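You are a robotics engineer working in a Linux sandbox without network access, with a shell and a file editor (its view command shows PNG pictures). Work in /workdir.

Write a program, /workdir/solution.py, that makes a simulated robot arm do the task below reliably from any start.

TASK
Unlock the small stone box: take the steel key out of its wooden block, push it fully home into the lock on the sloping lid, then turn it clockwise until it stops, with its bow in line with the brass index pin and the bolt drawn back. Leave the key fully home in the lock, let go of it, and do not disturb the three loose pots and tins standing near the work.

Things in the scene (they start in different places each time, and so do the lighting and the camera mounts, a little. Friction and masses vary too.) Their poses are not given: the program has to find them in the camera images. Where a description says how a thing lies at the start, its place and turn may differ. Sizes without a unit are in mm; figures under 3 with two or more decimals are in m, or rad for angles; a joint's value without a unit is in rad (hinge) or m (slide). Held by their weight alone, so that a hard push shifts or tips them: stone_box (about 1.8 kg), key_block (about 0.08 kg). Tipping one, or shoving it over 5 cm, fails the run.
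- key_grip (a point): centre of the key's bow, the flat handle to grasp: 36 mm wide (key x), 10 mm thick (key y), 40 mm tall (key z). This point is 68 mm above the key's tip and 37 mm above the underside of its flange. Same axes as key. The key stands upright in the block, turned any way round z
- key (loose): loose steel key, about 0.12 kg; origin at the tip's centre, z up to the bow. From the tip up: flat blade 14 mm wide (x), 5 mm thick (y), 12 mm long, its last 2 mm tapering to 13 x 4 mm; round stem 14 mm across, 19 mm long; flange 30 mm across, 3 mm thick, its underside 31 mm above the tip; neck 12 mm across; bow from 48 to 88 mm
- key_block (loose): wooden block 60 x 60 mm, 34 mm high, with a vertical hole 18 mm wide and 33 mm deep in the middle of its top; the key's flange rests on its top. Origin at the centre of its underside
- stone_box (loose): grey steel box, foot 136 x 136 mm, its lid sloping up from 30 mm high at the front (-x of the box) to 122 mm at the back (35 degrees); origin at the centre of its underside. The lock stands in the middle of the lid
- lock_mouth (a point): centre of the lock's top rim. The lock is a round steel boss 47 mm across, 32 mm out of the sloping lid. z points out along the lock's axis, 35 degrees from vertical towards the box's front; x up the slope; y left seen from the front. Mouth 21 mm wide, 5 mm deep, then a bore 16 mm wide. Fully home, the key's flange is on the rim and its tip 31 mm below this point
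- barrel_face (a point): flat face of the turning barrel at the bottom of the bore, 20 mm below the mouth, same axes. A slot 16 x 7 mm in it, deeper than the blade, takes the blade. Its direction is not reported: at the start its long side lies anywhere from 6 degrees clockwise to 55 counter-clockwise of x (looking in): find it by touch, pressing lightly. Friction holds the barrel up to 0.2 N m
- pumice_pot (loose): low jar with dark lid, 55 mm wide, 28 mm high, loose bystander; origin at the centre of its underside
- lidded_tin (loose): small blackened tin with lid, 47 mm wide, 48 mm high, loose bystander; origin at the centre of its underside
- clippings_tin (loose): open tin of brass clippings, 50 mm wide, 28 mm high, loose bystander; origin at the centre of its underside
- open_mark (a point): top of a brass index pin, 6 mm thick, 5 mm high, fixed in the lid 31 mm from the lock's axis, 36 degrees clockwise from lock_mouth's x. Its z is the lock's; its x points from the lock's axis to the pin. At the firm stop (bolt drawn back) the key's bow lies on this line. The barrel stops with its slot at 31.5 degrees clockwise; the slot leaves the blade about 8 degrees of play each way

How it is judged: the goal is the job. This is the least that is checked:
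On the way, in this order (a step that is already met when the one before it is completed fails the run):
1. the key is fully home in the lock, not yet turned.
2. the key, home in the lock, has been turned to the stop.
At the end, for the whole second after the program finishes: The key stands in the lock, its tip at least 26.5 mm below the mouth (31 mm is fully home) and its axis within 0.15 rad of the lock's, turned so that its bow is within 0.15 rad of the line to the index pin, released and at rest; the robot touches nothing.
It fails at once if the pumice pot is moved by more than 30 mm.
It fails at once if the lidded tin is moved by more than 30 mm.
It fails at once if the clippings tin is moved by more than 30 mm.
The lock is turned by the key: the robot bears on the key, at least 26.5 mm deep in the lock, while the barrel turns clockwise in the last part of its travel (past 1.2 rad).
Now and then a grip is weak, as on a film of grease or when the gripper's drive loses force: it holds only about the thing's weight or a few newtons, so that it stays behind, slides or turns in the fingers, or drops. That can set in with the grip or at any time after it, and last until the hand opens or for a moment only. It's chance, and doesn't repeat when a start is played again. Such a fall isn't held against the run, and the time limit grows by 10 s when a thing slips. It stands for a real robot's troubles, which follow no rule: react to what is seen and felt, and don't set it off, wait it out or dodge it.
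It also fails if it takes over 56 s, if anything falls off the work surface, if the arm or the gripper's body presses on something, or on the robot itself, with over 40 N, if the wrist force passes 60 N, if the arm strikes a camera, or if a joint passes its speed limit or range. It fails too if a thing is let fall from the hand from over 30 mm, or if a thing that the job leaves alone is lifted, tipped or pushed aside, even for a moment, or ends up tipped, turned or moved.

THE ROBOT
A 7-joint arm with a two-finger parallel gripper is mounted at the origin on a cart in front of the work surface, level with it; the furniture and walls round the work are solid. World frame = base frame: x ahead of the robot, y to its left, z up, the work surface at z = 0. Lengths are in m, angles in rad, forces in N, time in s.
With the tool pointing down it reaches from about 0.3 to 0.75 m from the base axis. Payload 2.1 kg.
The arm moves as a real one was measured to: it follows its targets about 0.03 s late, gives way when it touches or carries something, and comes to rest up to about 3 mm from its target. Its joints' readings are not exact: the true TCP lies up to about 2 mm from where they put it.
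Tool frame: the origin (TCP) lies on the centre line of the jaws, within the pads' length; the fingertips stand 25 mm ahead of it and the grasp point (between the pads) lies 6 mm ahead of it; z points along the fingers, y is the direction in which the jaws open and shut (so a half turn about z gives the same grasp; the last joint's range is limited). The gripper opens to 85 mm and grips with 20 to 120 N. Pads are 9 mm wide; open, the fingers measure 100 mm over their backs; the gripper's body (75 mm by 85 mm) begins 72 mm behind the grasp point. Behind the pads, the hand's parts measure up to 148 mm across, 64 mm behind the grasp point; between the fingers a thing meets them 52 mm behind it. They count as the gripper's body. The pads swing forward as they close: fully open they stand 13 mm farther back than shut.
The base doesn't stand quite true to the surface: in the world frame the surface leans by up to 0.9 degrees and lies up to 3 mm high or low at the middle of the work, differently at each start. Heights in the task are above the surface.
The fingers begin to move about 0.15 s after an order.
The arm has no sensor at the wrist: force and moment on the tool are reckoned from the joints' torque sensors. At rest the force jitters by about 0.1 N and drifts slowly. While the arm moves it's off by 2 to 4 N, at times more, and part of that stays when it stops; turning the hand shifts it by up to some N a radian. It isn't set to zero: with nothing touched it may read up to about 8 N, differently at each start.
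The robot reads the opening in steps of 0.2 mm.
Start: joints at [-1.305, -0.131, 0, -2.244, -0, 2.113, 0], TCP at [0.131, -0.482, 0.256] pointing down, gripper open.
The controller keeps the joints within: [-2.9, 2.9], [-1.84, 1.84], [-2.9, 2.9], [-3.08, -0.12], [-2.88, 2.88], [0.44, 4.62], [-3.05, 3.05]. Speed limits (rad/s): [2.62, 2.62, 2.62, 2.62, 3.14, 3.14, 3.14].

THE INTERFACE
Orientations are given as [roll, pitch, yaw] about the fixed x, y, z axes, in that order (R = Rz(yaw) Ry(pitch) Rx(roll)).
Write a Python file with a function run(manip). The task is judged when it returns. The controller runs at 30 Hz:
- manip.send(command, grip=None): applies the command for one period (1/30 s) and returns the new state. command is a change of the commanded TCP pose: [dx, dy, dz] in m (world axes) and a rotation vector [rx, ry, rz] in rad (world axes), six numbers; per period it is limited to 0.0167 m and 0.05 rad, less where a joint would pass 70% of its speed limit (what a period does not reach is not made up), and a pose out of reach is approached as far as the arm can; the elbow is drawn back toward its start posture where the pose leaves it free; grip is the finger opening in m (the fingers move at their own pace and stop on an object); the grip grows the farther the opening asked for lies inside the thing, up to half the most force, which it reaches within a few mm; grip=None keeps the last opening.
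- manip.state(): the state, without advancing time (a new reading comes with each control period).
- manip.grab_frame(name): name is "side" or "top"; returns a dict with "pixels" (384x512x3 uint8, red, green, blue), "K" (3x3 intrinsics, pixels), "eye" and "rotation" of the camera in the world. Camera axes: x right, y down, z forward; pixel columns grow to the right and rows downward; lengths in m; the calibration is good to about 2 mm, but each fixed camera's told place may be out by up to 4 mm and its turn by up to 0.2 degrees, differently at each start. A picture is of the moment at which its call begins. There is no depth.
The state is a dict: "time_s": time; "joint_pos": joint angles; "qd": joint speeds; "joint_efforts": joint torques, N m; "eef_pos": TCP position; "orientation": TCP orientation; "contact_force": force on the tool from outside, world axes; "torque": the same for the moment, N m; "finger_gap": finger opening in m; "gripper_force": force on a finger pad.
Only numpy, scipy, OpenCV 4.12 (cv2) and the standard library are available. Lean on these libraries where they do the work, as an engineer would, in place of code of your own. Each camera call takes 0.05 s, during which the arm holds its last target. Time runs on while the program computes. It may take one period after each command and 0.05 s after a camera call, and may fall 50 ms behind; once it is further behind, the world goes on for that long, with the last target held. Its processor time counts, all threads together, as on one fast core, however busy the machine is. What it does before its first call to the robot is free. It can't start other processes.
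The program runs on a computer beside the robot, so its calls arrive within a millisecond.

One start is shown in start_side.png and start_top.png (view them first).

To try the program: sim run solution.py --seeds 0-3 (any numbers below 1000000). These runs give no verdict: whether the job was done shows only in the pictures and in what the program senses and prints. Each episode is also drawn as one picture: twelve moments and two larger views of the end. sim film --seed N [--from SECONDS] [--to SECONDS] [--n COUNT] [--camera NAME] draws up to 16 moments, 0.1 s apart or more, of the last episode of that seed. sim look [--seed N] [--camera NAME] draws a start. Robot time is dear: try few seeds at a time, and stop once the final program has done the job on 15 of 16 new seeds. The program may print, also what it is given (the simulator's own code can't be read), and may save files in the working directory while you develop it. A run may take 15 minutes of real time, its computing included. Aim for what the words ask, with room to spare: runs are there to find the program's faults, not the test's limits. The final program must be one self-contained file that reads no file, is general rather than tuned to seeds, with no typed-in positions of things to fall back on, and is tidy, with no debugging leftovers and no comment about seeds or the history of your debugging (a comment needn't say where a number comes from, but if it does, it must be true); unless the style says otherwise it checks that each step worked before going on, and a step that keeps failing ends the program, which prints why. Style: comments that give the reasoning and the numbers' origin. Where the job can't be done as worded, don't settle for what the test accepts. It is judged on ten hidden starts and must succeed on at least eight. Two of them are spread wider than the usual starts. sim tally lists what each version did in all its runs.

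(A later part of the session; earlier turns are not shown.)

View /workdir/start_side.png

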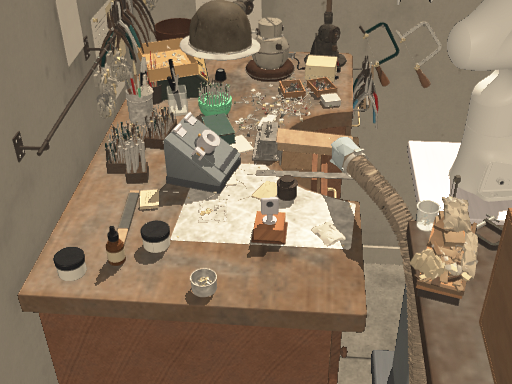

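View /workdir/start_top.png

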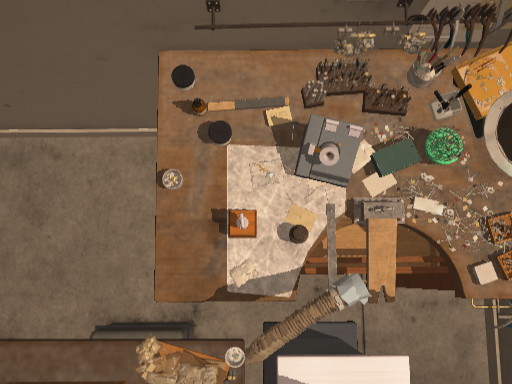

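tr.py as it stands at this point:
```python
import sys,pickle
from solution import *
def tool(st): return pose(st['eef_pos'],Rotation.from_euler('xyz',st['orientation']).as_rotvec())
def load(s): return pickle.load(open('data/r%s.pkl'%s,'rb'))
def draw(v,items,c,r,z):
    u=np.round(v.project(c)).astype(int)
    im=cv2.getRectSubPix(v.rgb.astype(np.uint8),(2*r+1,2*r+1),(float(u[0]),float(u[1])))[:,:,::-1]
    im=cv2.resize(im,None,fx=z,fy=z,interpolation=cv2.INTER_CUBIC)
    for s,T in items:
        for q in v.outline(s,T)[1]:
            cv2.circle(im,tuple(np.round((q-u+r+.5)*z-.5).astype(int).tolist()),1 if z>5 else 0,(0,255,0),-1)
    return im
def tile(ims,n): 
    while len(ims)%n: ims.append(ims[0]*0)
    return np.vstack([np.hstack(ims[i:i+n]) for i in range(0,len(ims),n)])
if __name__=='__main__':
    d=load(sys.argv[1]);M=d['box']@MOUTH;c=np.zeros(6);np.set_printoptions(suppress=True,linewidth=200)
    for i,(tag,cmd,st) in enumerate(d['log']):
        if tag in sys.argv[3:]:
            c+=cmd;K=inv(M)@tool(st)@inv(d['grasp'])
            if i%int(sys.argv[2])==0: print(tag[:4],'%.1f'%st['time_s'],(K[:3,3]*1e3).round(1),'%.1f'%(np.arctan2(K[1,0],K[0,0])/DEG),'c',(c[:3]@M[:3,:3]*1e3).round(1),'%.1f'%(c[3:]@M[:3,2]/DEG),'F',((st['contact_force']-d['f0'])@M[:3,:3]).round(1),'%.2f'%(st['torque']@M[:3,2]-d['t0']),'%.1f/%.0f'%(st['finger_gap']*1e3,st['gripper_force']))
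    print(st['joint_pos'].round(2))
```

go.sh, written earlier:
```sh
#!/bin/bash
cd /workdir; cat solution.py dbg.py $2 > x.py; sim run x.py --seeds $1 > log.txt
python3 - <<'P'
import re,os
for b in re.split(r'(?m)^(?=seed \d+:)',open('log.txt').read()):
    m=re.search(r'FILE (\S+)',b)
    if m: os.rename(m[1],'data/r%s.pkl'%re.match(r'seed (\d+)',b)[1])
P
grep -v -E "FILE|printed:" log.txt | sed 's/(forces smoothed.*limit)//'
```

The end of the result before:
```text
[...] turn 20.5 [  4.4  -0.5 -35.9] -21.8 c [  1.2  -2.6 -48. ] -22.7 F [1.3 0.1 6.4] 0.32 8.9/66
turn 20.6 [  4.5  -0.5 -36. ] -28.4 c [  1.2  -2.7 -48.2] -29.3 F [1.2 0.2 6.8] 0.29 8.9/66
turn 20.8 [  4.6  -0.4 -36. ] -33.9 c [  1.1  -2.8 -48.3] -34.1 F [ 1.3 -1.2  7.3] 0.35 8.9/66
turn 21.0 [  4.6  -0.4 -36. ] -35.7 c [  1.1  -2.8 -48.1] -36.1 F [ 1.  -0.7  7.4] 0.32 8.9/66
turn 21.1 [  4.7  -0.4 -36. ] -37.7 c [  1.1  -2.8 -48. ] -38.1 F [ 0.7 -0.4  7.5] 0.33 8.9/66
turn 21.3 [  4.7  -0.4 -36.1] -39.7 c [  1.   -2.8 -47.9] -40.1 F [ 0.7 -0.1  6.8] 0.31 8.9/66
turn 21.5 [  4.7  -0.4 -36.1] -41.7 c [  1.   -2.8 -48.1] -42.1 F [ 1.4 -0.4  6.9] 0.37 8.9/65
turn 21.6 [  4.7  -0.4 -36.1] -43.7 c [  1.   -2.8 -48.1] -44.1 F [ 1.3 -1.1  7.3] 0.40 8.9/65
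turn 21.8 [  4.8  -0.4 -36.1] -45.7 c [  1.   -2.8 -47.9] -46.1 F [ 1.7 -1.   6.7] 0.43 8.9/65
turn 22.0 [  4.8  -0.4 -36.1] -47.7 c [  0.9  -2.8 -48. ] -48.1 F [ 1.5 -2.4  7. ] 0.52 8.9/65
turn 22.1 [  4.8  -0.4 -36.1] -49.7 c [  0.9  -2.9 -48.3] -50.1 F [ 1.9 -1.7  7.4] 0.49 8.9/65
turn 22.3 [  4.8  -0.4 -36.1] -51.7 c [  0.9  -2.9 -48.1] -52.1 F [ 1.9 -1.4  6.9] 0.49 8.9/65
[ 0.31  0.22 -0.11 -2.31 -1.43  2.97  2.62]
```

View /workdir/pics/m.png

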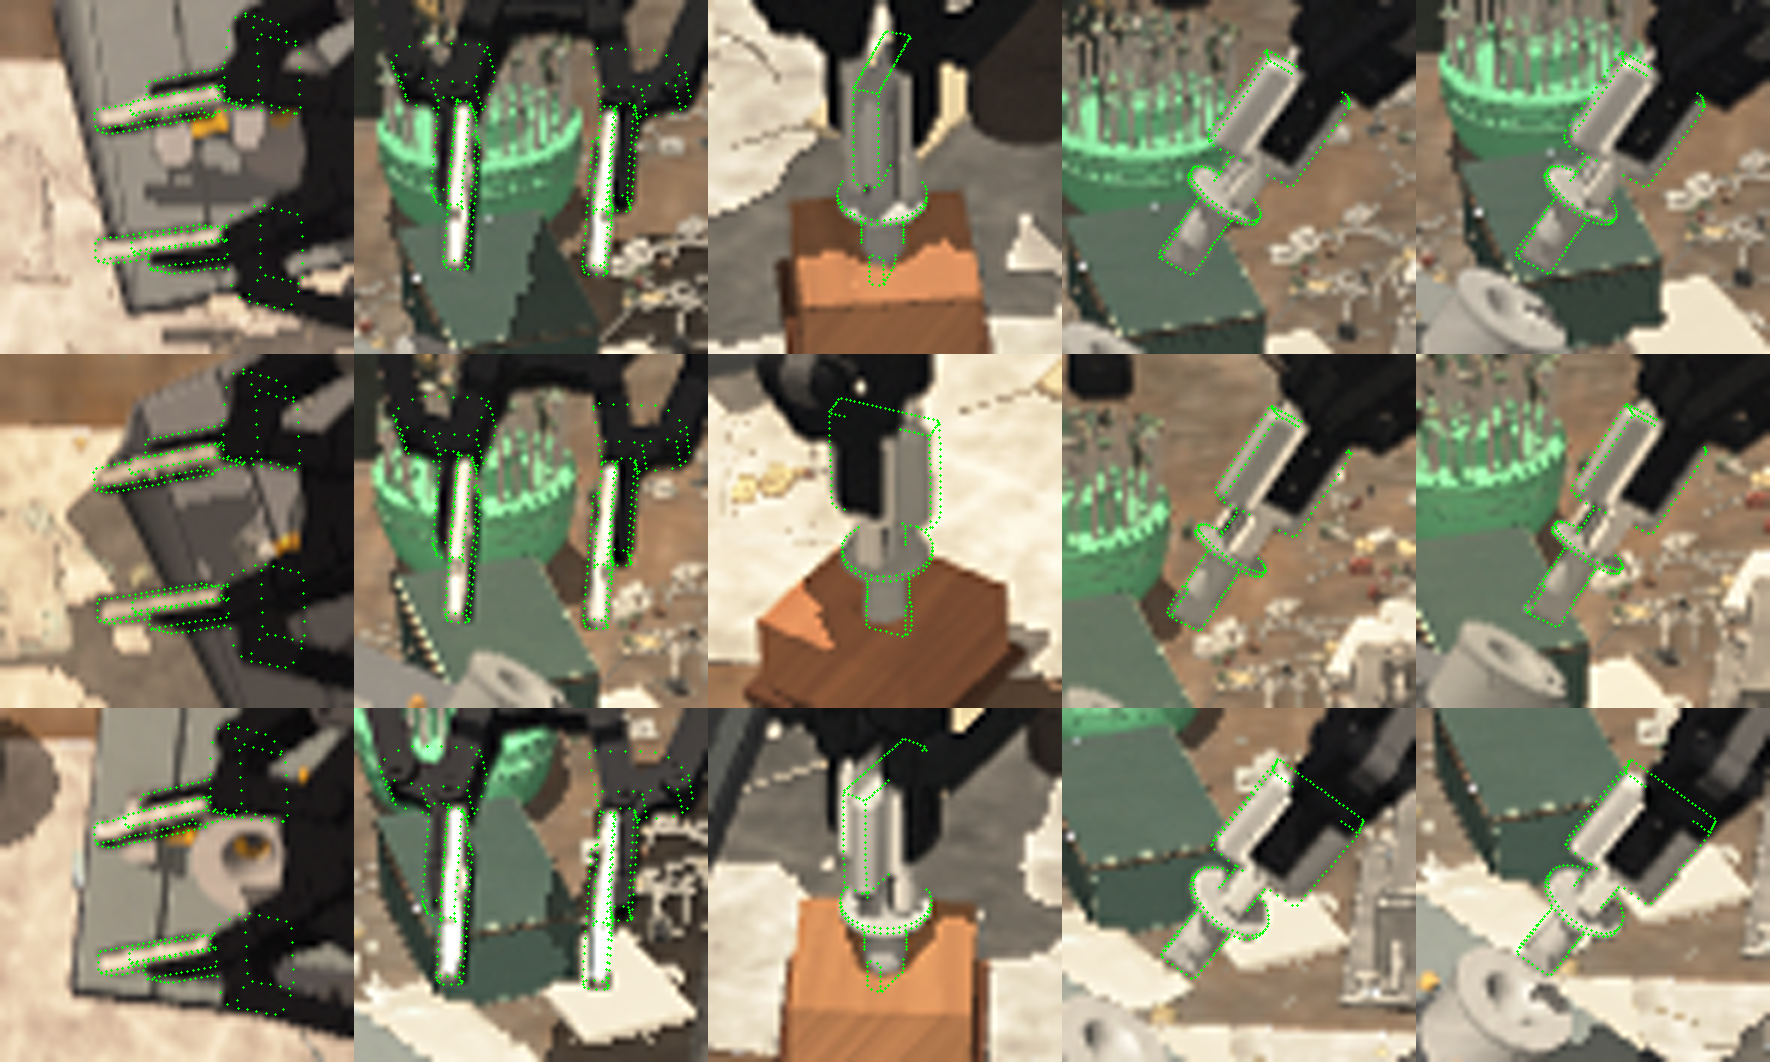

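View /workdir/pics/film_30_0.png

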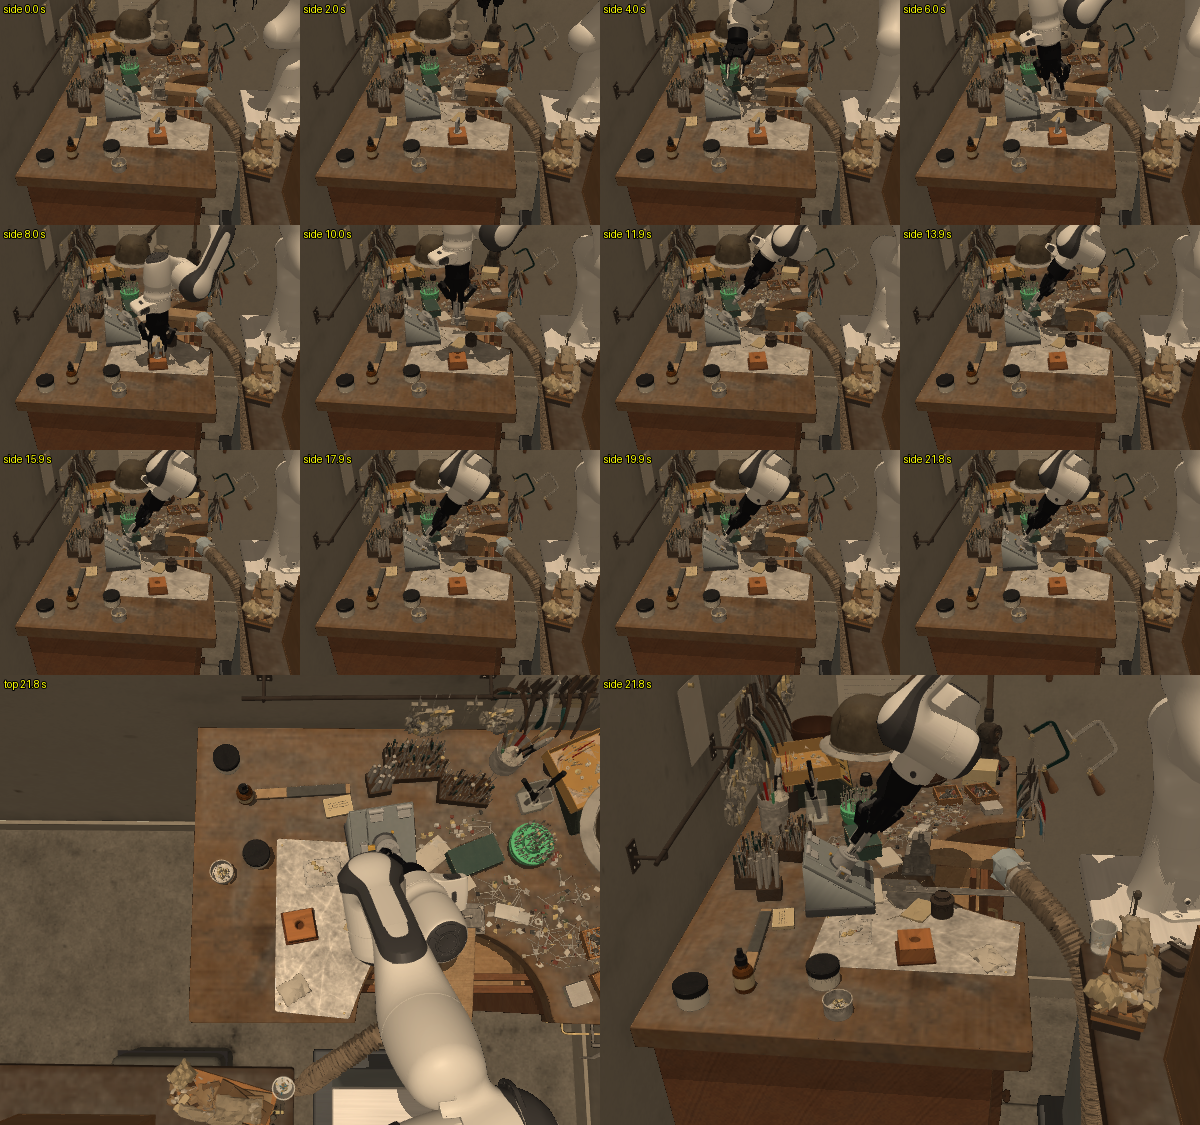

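```bash
cd /workdir; cat > e3.py <<'E'

def _r(self):
    self.calibrate()
    key, score = standing_key(self.start_views, self.block @ KEY_IN_BLOCK)
    self.pull_key(key) and self.aim()
    def sh():
        print('BOX',_fmt(self.robot.look('side').fit(BOX,self.box,4)))
    sh(); self.enter_bore(); sh(); self.seat(False); sh(); self.turn(); sh()
    self.let_go()
    self.robot.move(pose([.45,-.12,.3])@DOWN,within=.02)
    v=[self.robot.look('top'),self.robot.look('side')]
    self.box,_=triangulate(v,BOX,self.box,MOUTH[:3,3],8); print(_fmt(self.box))
    k,s=standing_key(v,self.in_lock(HOME_DEPTH)); print(_fmt(inv(self.mouth)@k),s)
Job.run=_r
E
./go.sh 0-1 e3.py; python3 - <<'E'
from tr import *
ims=[]
for s in range(2):
    d=load(s)
    for tag,n,st,f in d['shots'][:2]+d['shots'][-3:]:
        ims.append(draw(View(f,d['off'][n]),[],(d['box']@MOUTH)[:3,3],35,5))
cv2.imwrite('pics/m.png',tile(ims,5))
E
```

View /workdir/pics/m.png

```text
seed 0: ran (25.62 s, 1.43 s of it while the program computed)
  peaks : {'wrist_N': 9.99, 'joint_speed': 0.76}
    3.7 calibrate -> None | key [ 22.  116.2  63.6][ -41.8   32.9 -131.6] F [ 2.   1.7 -3.1] tw 0.06 gap 39.9/0
      off {'top': array([-0.00716744, -0.96514127]), 'side': array([0.35939605, 2.87334445])} box [637.4  55.8   2.4][ 0.   0.  12.9] block [483.1 230.4   3.8][ 0.   0.  10.4]
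        fit 0.51/-4.3 fit 0.56/-4.5 fit 0.56/0.1 fit 0.59/-0.6 fit 0.68/-1.8 fit 0.67/-0.8
    10.0 pull_key -> True | key [-40.9 203.4 103.4][32.3 14.5 68.5] F [-8.  -9.1 -0.5] tw 0.54 gap 8.4/61
        fit 0.63/0.1 fit 0.55/2.7 slid 0.38(1.0 0.0 -0)
    14.2 aim -> True | key [ 1.5 -0.5  7.5][-0.  -0.1 -0.1] F [0.  0.2 0.1] tw 0.01 gap 8.4/61
      inhand [0.7 0.  1. ][ 0.  0. -0.]
        slid 0.42(1.0 1.0 0) slid 0.42(1.5 1.5 0) slid 0.42(0.0 0.3 0) slid 0.43(0.0 0.0 -0) slid 0.43(0.0 0.0 -0) slid 0.44(-0.3 -0.3 -0)
    BOX 0.587 [0.034 0.028] -0.013
    17.3 enter_bore -> True | key [  0.1   0.5 -31.9][ 0.1 -0.1 -0. ] F [-1.1  0.4  5.4] tw -0.06 gap 8.4/62
        fit 0.59/-0.7
    BOX 0.53 [0.154 0.198] -0.013
    18.2 seat -> True | key [  2.9  -0.3 -34. ][-0.1 -0.3 -0. ] F [0.1 0.7 9.2] tw -0.03 gap 8.4/62
        fit 0.53/-0.8
    BOX 0.522 [-1.712 -0.007] -0.013
    20.6 turn -> False | key [  6.5   0.4 -36.8][  0.1  -0.2 -51.8] F [6.3 3.2 5.5] tw -0.01 gap 8.4/62
        fit 0.52/-0.7
    BOX 0.424 [-3.698  0.124] -0.076
    23.3 let_go -> None | key [ 7.   1.4 45.3][ -0.1  -0.2 -36. ] F [3.6 3.5 0.5] tw -0.12 gap 39.9/0
        fit 0.42/-4.4
    [647.   55.2   1.8][0.  0.  9.2]
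    [ -6.1  -3.6 -34.4][  0.   0. -28.] 0.31352857
    unlocked
seed 1: ran (27.52 s, 1.38 s of it while the program computed)
  peaks : {'wrist_N': 7.52, 'joint_speed': 0.76}
    3.6 calibrate -> None | key [ 72.5 138.5  32.2][ -36.9   28.6 -137.7] F [-5.2 -4.7 -4.5] tw 0.23 gap 39.9/0
      off {'top': array([-2.00975395,  1.43951824]), 'side': array([ 0.47623907, -0.75971909])} box [614.9  29.5  -0.9][ 0.   0.  23.4] block [558.4 284.7  -1.5][ 0.   0.  62.5]
        fit 0.48/-4.5 fit 0.55/-3.7 fit 0.58/-0.5 fit 0.53/-0.9 fit 0.63/2.4 fit 0.58/3.1
    9.0 pull_key -> True | key [ 89.9 256.4   9.7][-23.9  26.4 -44.9] F [ 0.3  0.3 -3. ] tw 0.13 gap 8.9/60
        fit 0.61/-0.6 fit 0.55/0.4 slid 0.38(-1.0 1.0 0)
    14.0 aim -> True | key [0.2 0.3 8.3][ 0.1 -0.1 -0. ] F [0. 0. 0.] tw -0.00 gap 8.9/60
      inhand [-1.7 -0.   2. ][-0.  0.  0.]
        slid 0.42(-2.0 2.0 -0) slid 0.41(-1.5 1.5 -0) slid 0.42(0.3 0.0 -0) slid 0.44(0.0 -0.0 0) slid 0.44(0.0 -0.0 0) slid 0.44(0.0 -0.0 0)
    BOX 0.519 [-0.113  0.101] -0.01
    16.7 enter_bore -> True | key [  0.    0.4 -20.5][ 0.1 -0.  -0. ] F [-2.1  1.   6.5] tw -0.04 gap 8.9/60
        fit 0.52/-0.6
    BOX 0.487 [-0.003  0.174] -0.015
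    19.2 seat -> True | key [  0.    0.6 -31.9][ 0.1 -0.2 34.1] F [-3.   1.6  8.5] tw 0.10 gap 8.9/60
        fit 0.49/-0.9
    BOX 0.469 [-0.21   0.178] -0.01
    22.6 turn -> False | key [  2.7   1.  -33.6][  0.2  -0.2 -51.7] F [ 1.5 -3.   6.6] tw 0.10 gap 8.7/58
        fit 0.47/-0.6
    BOX 0.413 [-1.609  0.336] -0.071
    25.2 let_go -> None | key [ 1.8 -0.4 49.6][ -0.   -0.2 -36.1] F [ 2.2 -2.8  2.7] tw -0.14 gap 39.9/0
        fit 0.41/-4.1
    [619.3  28.5  -1.9][ 0.   0.  19.9]
    [ -6.    1.4 -33.9][  0.    0.  -32.2] 0.32265782
    unlocked
seed 0 drawn, picture: /workdir/pics/film_32_0.png
seed 1 drawn, picture: /workdir/pics/film_32_1.png
2 run
```

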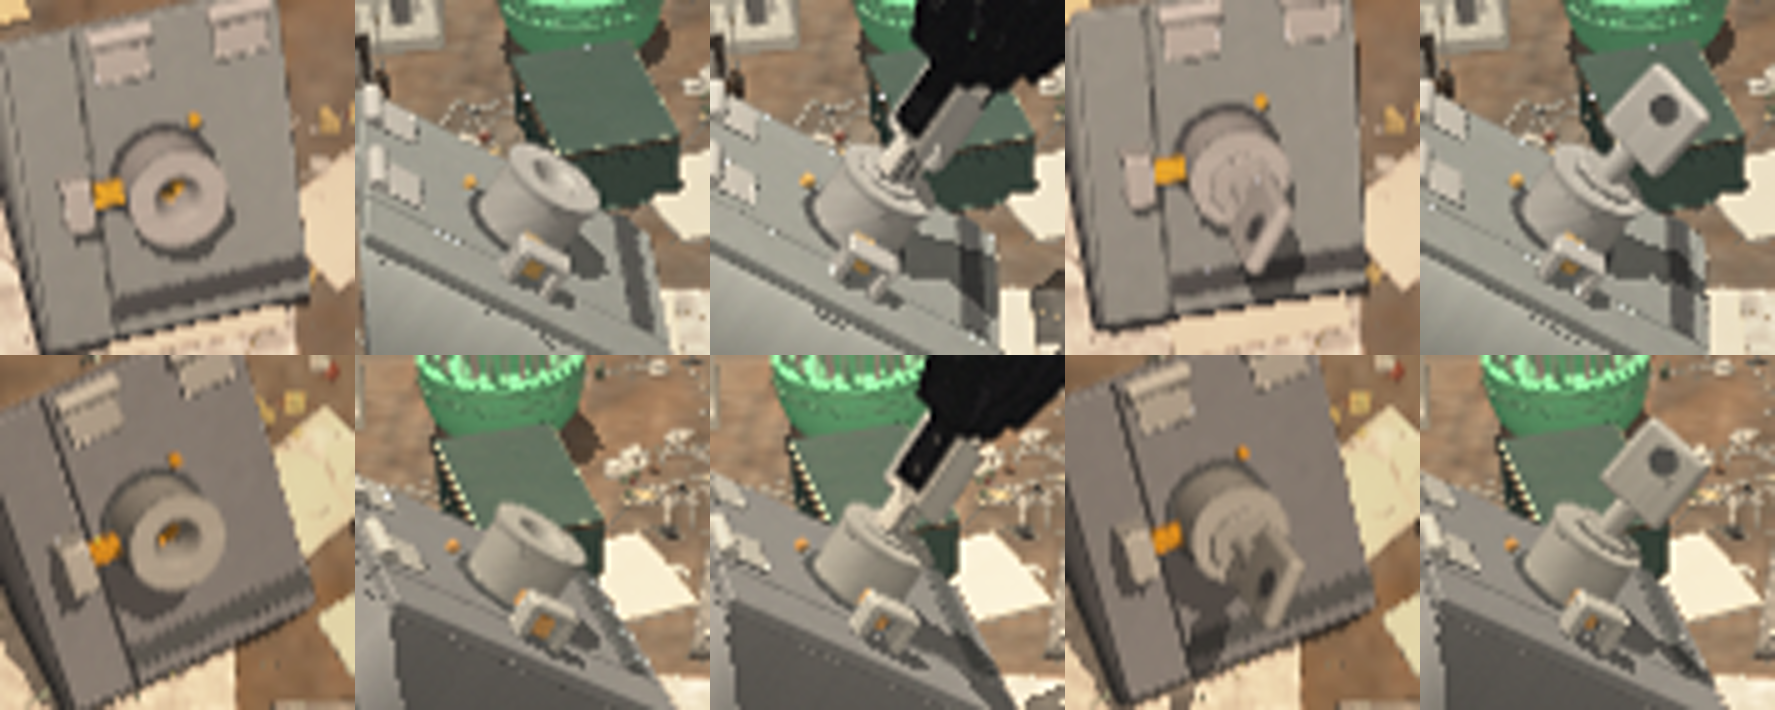

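```bash
cd /workdir; cat > e3.py <<'E'

def _r(self):
    r=self.robot
    self.calibrate()
    key, score = standing_key(self.start_views, self.block @ KEY_IN_BLOCK)
    self.pull_key(key) and self.aim()
    _pr=self.press; self.press=lambda f,*a,**k:_pr(f*.62,*a,**k)/.62
    def sh():
        v=r.look('side'); st=r.manip.state()
        print('spin %.1f'%(self.spin/DEG),'BOX',_fmt(v.fit(BOX,self.box,3)),'tw %.2f e7 %.2f'%(r.twist-self.twist_zero,np.mean([l[2]['joint_efforts'][6] for l in _LOG[-5:]])),(r.force-self.force_zero).round(1),'%.1f/%.1f'%(r.gap*1e3,r.squeeze)); _N.clear()
    sh(); self.enter_bore(); self.seat(False); sh()
    _TAG[0]='turn'; z=self.mouth[:3,2]
    for i in range(15):
        r.step(np.r_[.05*MM*(r.force-self.force_zero-5*EZ),0,0,0])
    sh(); i=0
    while self.spin>-58*DEG:
        turn=-(30 if self.spin>-25*DEG else 15)*DEG*DT*z
        r.step(np.r_[np.cross(turn,r.tool[:3,3]-self.key[:3,3]),turn]); i+=1
        if i%7==0: sh()
    for i in range(24):
        r.step(np.r_[0,0,0,-turn])
        if i%6==5: sh()
    r.wait(.6,OPENING); r.move(pose(.09*z)@r.tool,.1,within=.01)
    self.robot.move(pose([.45,-.12,.3])@DOWN,within=.02)
    v=[self.robot.look('top'),self.robot.look('side')]
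    self.box,_=triangulate(v,BOX,self.box,MOUTH[:3,3],8); print(_fmt(self.box))
Job.run=_r
E
./go.sh 0-2 e3.py | grep -v -E "fit 0|slid"; python3 - <<'E'
from tr import *
ims=[]
for s in range(3):
    d=load(s)
    for tag,n,st,f in d['shots'][:2]+d['shots'][-2:]:
        ims.append(draw(View(f,d['off'][n]),[],(d['box']@MOUTH)[:3,3],28,7))
cv2.imwrite('pics/m.png',tile(ims,4))
E
```

View /workdir/pics/m.png

```text
seed 0: ran (28.09 s, 1.38 s of it while the program computed)
  peaks : {'wrist_N': 9.44, 'joint_speed': 0.73}
    3.7 calibrate -> None | key [ 22.  116.2  63.6][ -41.8   32.9 -131.6] F [ 2.   1.7 -3.1] tw 0.06 gap 39.9/0
      off {'top': array([-0.00716744, -0.96514127]), 'side': array([0.35939605, 2.87334445])} box [637.4  55.8   2.4][ 0.   0.  12.9] block [483.1 230.4   3.8][ 0.   0.  10.4]
    10.0 pull_key -> True | key [-40.9 203.4 103.4][32.3 14.5 68.5] F [-7.9 -9.1 -1. ] tw 0.53 gap 8.4/61
    14.3 aim -> True | key [ 1.5 -0.5  7.5][-0.  -0.1 -0.1] F [-0.   0.   0.1] tw 0.01 gap 8.4/61
      inhand [ 0.7 -0.   1. ][-0.  0. -0.]
    spin -0.1 BOX 0.587 [0.041 0.019] -0.013 tw 0.01 e7 0.34 [-0.1  0.   0.1] 8.4/60.9
    18.5 enter_bore -> True | key [ -0.    0.5 -31.8][ 0.1 -0.  -0. ] F [-1.5 -0.1  3.5] tw -0.04 gap 8.4/61
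    18.9 seat -> True | key [  0.4   0.3 -32.2][-0.  -0.1 -0. ] F [-1.3  0.1  5.1] tw -0.02 gap 8.4/62
    spin -0.0 BOX 0.522 [-0.083  0.144] -0.013 tw -0.02 e7 0.26 [-3.9 -0.8  3.4] 8.4/61.7
    spin -0.0 BOX 0.521 [-0.229  0.1  ] -0.016 tw -0.05 e7 0.26 [-1.4 -0.5  3.5] 8.4/61.5
    spin -6.3 BOX 0.521 [-0.272  0.101] -0.013 tw -0.06 e7 0.48 [-3.5  1.7  8. ] 8.4/61.9
    spin -13.4 BOX 0.517 [-0.267  0.091] -0.013 tw -0.05 e7 0.48 [-4.4  2.5  8.9] 8.4/62.0
    spin -20.3 BOX 0.52 [-0.401  0.07 ] -0.016 tw 0.10 e7 0.64 [-0.4  3.4  4.6] 8.4/61.6
    spin -26.6 BOX 0.516 [-0.462  0.076] -0.018 tw 0.01 e7 0.55 [0.9 2.7 4.9] 8.4/61.7
    spin -30.1 BOX 0.521 [-0.563  0.007] -0.022 tw 0.02 e7 0.61 [1.1 3.7 5.3] 8.4/61.6
    spin -33.6 BOX 0.518 [-0.588  0.01 ] -0.021 tw 0.01 e7 0.62 [1.1 4.1 5.4] 8.4/61.6
    spin -37.1 BOX 0.52 [-0.632 -0.013] -0.022 tw 0.02 e7 0.62 [0.8 4.9 6.5] 8.4/61.6
    spin -40.6 BOX 0.515 [-0.636  0.037] -0.024 tw 0.03 e7 0.62 [1.7 5.4 4.8] 8.4/61.6
    spin -44.1 BOX 0.517 [-0.635  0.049] -0.024 tw 0.00 e7 0.60 [1.6 5.5 5.9] 8.4/61.6
    spin -47.6 BOX 0.514 [-0.672  0.038] -0.027 tw 0.01 e7 0.61 [1.2 5.9 6. ] 8.4/61.6
    spin -51.0 BOX 0.495 [-0.616  0.08 ] -0.038 tw 0.11 e7 0.65 [3.5 6.7 5.5] 8.4/61.7
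    spin -54.5 BOX 0.447 [-0.749  0.035] -0.057 tw 0.14 e7 0.67 [5.  6.7 4.9] 8.4/62.0
    spin -58.0 BOX 0.388 [-0.765 -0.052] -0.087 tw 0.10 e7 0.71 [5.2 4.9 6.4] 8.4/62.5
    spin -56.2 BOX 0.375 [-0.757  0.008] -0.091 tw 0.01 e7 0.36 [2.6 5.1 6.4] 8.4/61.8
    spin -53.3 BOX 0.377 [-0.823 -0.084] -0.095 tw -0.10 e7 0.27 [1.8 4.1 6. ] 8.4/61.6
    spin -50.3 BOX 0.385 [-0.752 -0.004] -0.092 tw -0.16 e7 0.21 [1.4 4.  5.7] 8.4/61.4
    spin -47.3 BOX 0.378 [-0.762  0.013] -0.093 tw -0.23 e7 0.14 [1.5 4.2 5.1] 8.4/61.4
    [639.9  53.8   1.9][0.  0.  8.7]
    unlocked
seed 1: ran (32.3 s, 1.28 s of it while the program computed)
  peaks : {'wrist_N': 7.68, 'joint_speed': 0.76}
    3.6 calibrate -> None | key [ 72.5 138.5  32.3][ -36.9   28.6 -137.7] F [-5.2 -4.8 -4.6] tw 0.24 gap 39.9/0
      off {'top': array([-2.01745636,  1.42677921]), 'side': array([ 0.47538993, -0.83038747])} box [614.9  29.5  -1.1][ 0.   0.  23.4] block [558.4 284.7  -1.6][ 0.   0.  62.5]
    8.9 pull_key -> True | key [ 90.  256.4   9.6][-23.9  26.4 -44.9] F [ 0.6 -0.2 -3. ] tw 0.13 gap 8.9/59
    14.0 aim -> True | key [0.2 0.4 8.3][ 0.1 -0.1 -0. ] F [ 0.1 -0.1  0. ] tw -0.01 gap 8.9/59
      inhand [-2.  0.  2.][0. 0. 0.]
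    spin -0.0 BOX 0.52 [-0.098  0.108] -0.01 tw -0.01 e7 0.15 [ 0.1 -0.   0.1] 8.9/59.3
    19.1 enter_bore -> True | key [ -0.1   0.4 -19.4][ 0.1 -0.  -0. ] F [-0.9 -0.8  1.9] tw -0.08 gap 8.9/59
    21.8 seat -> True | key [ -0.3   0.6 -31.5][ 0.2 -0.1 33.7] F [-2.1  1.5  5.5] tw 0.12 gap 8.9/60
    spin 33.7 BOX 0.462 [-0.001  0.234] -0.011 tw 0.12 e7 0.19 [-5.1 -0.6  3.3] 8.9/59.6
    spin 33.7 BOX 0.465 [-0.01   0.249] -0.012 tw 0.11 e7 0.15 [-2.5 -0.2  3.5] 8.9/59.6
    spin 27.4 BOX 0.465 [-0.043  0.219] -0.011 tw 0.32 e7 0.49 [-1.8  1.3  3. ] 8.9/57.3
    spin 20.5 BOX 0.473 [-0.09   0.214] -0.011 tw 0.38 e7 0.59 [-0.   1.6  3.3] 8.9/57.1
    spin 13.5 BOX 0.47 [-0.091  0.214] -0.011 tw 0.29 e7 0.63 [0.7 0.9 2.8] 8.9/57.1
    spin 6.5 BOX 0.467 [-0.069  0.239] -0.011 tw 0.30 e7 0.52 [-0.1  1.   2.9] 8.9/57.1
    spin -0.6 BOX 0.472 [-0.081  0.215] -0.012 tw 0.18 e7 0.54 [0.8 0.2 2.5] 8.9/57.1
    spin -7.6 BOX 0.47 [-0.064  0.206] -0.013 tw 0.09 e7 0.39 [-0.  -0.5  1.9] 8.9/57.1
    spin -14.6 BOX 0.472 [-0.09   0.188] -0.012 tw 0.07 e7 0.37 [-0.3 -0.8  3. ] 8.9/57.1
    spin -21.6 BOX 0.476 [-0.083  0.192] -0.013 tw 0.05 e7 0.37 [ 1.1 -0.7  2.6] 8.9/57.1
    spin -27.4 BOX 0.482 [0.025 0.237] -0.015 tw -0.01 e7 0.27 [ 1.  -1.4  3.1] 8.9/57.1
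    spin -30.9 BOX 0.481 [-0.029  0.209] -0.014 tw 0.07 e7 0.37 [ 1.3 -1.2  3.8] 8.9/57.1
    spin -34.4 BOX 0.477 [-0.067  0.192] -0.014 tw 0.03 e7 0.38 [ 0.9 -1.2  3.2] 8.9/57.1
    spin -37.9 BOX 0.474 [-0.055  0.208] -0.012 tw 0.03 e7 0.34 [ 1.5 -1.4  3.4] 8.9/57.2
    spin -41.4 BOX 0.476 [-0.061  0.19 ] -0.012 tw -0.06 e7 0.34 [ 1.7 -2.7  3. ] 8.9/57.2
    spin -44.9 BOX 0.478 [-0.079  0.217] -0.012 tw 0.04 e7 0.29 [ 1.9 -2.6  2.6] 8.9/57.3
    spin -48.3 BOX 0.442 [-0.063  0.212] -0.034 tw 0.05 e7 0.32 [ 1.7 -3.3  2.8] 8.7/57.7
    spin -51.8 BOX 0.409 [-0.041  0.249] -0.06 tw 0.09 e7 0.40 [ 1.3 -3.6  3.6] 8.7/57.8
    spin -55.2 BOX 0.378 [-0.039 -0.264] -0.065 tw 0.07 e7 0.40 [ 1.3 -4.5  3.1] 8.7/58.0
    spin -56.0 BOX 0.381 [1.254 2.323] 0.006 tw -0.05 e7 0.00 [-0.2 -4.   3.1] 8.7/59.7
    spin -53.1 BOX 0.385 [1.412 2.429] 0.008 tw -0.09 e7 0.00 [-2.6 -3.   6.3] 8.7/61.1
    spin -50.1 BOX 0.381 [1.412 2.411] 0.008 tw -0.10 e7 -0.03 [-2.4 -2.9  7. ] 8.7/62.1
    spin -47.1 BOX 0.384 [0.881 1.978] -0.017 tw -0.21 e7 -0.11 [-2.3 -3.5  7.3] 8.7/63.2
    [615.8  27.3  -5.2][ 0.  0. 20.]
    unlocked
seed 2: ran (32.26 s, 1.38 s of it while the program computed)
  peaks : {'wrist_N': 5.37, 'joint_speed': 0.77}
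    3.9 calibrate -> None | key [ 0.5 80.5 79.8][ -50.5   42.4 -119.9] F [-2.8 -2.4 -4.3] tw 0.42 gap 39.9/0
      off {'top': array([ 0.18784396, -1.43016901]), 'side': array([-3.26835051,  3.5643901 ])} box [615.2 150.7   1.6][ 0.   0.  -7.9] block [487.9 267.3   1.4][0.  0.  1.1]
    9.9 pull_key -> True | key [-66.4  98.2 120.5][33.  12.5 71.6] F [-5.5  0.7 -3.8] tw -0.05 gap 8.7/60
    13.7 aim -> True | key [1.2 1.1 8.2][ 0.1 -0.1  0. ] F [-0.1  0.1 -0.2] tw -0.01 gap 8.7/60
      inhand [-0.7 -0.   0.4][0. 0. 0.]
    spin 0.0 BOX 0.554 [0.273 0.177] 0.001 tw -0.01 e7 -0.19 [-0.   0.1 -0.2] 8.7/59.8
    22.1 enter_bore -> True | key [  1.3   0.3 -33.6][0.  0.1 0. ] F [-2.2 -0.3  2.9] tw 0.05 gap 8.9/61
    22.6 seat -> True | key [  2.6   0.6 -34.5][ 0.1 -0.1  0. ] F [-1.4 -0.7  5.5] tw 0.03 gap 8.9/62
    spin 0.0 BOX 0.505 [-1.639  0.365] -0.028 tw 0.03 e7 -0.15 [-4.4 -0.1  3.7] 8.9/61.5
    spin 0.0 BOX 0.51 [-1.659  0.265] -0.027 tw 0.05 e7 -0.11 [-1.9  0.   4.5] 8.9/61.4
    spin -6.3 BOX 0.505 [-1.718  0.299] -0.029 tw 0.23 e7 -0.07 [-2.5 -0.5  3.9] 8.9/64.8
    spin -13.3 BOX 0.507 [-1.665  0.206] -0.027 tw 0.27 e7 -0.07 [-2.2 -0.6  3.6] 8.9/64.9
    spin -20.3 BOX 0.514 [-1.654  0.169] -0.031 tw 0.28 e7 -0.01 [-1.8  0.7  4.4] 8.9/64.8
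    spin -26.6 BOX 0.512 [-1.769  0.336] -0.034 tw 0.36 e7 0.04 [-0.6 -0.9  4. ] 8.9/64.8
    spin -30.0 BOX 0.512 [-1.753  0.376] -0.036 tw 0.41 e7 0.15 [-1.  -1.1  4.4] 8.9/64.9
    spin -33.5 BOX 0.519 [-1.752  0.336] -0.037 tw 0.46 e7 0.17 [-1.1 -1.9  4.9] 8.9/64.9
    spin -37.0 BOX 0.521 [-1.774  0.333] -0.035 tw 0.41 e7 0.17 [-1.1 -1.5  3.5] 8.9/64.8
    spin -40.5 BOX 0.517 [-1.762  0.325] -0.036 tw 0.35 e7 0.11 [-1.8 -1.2  2.9] 8.9/64.8
    spin -44.0 BOX 0.516 [-1.79   0.359] -0.036 tw 0.38 e7 0.18 [-2.1 -1.5  2.6] 8.9/64.8
    spin -47.5 BOX 0.506 [-1.772  0.362] -0.037 tw 0.47 e7 0.25 [-0.9 -1.4  4.1] 8.9/64.8
    spin -51.0 BOX 0.507 [-1.784  0.347] -0.037 tw 0.52 e7 0.28 [-1.6 -2.5  3.1] 8.9/64.8
    spin -54.5 BOX 0.503 [-1.791  0.355] -0.038 tw 0.58 e7 0.31 [-2.  -3.8  2.3] 8.9/64.8
    spin -58.0 BOX 0.492 [-1.838  0.378] -0.043 tw 0.72 e7 0.46 [-0.7 -3.4  2.9] 8.9/66.2
    spin -56.3 BOX 0.492 [-1.851  0.371] -0.045 tw 0.58 e7 0.14 [-0.2 -3.6  2.6] 8.9/63.9
    spin -53.4 BOX 0.494 [-1.854  0.36 ] -0.045 tw 0.41 e7 -0.01 [-1.8 -2.6  3. ] 8.9/62.2
    spin -50.4 BOX 0.494 [-1.85   0.366] -0.046 tw 0.35 e7 -0.09 [-1.8 -2.9  4. ] 8.9/60.9
    spin -47.4 BOX 0.495 [-1.844  0.329] -0.045 tw 0.31 e7 -0.17 [-1.9 -2.5  3.9] 8.7/60.3
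    [619.7 150.9   0.9][  0.    0.  -10.5]
    unlocked
seed 0 drawn, picture: /workdir/pics/film_35_0.png
seed 1 drawn, picture: /workdir/pics/film_35_1.png
seed 2 drawn, picture: /workdir/pics/film_35_2.png
3 run
```

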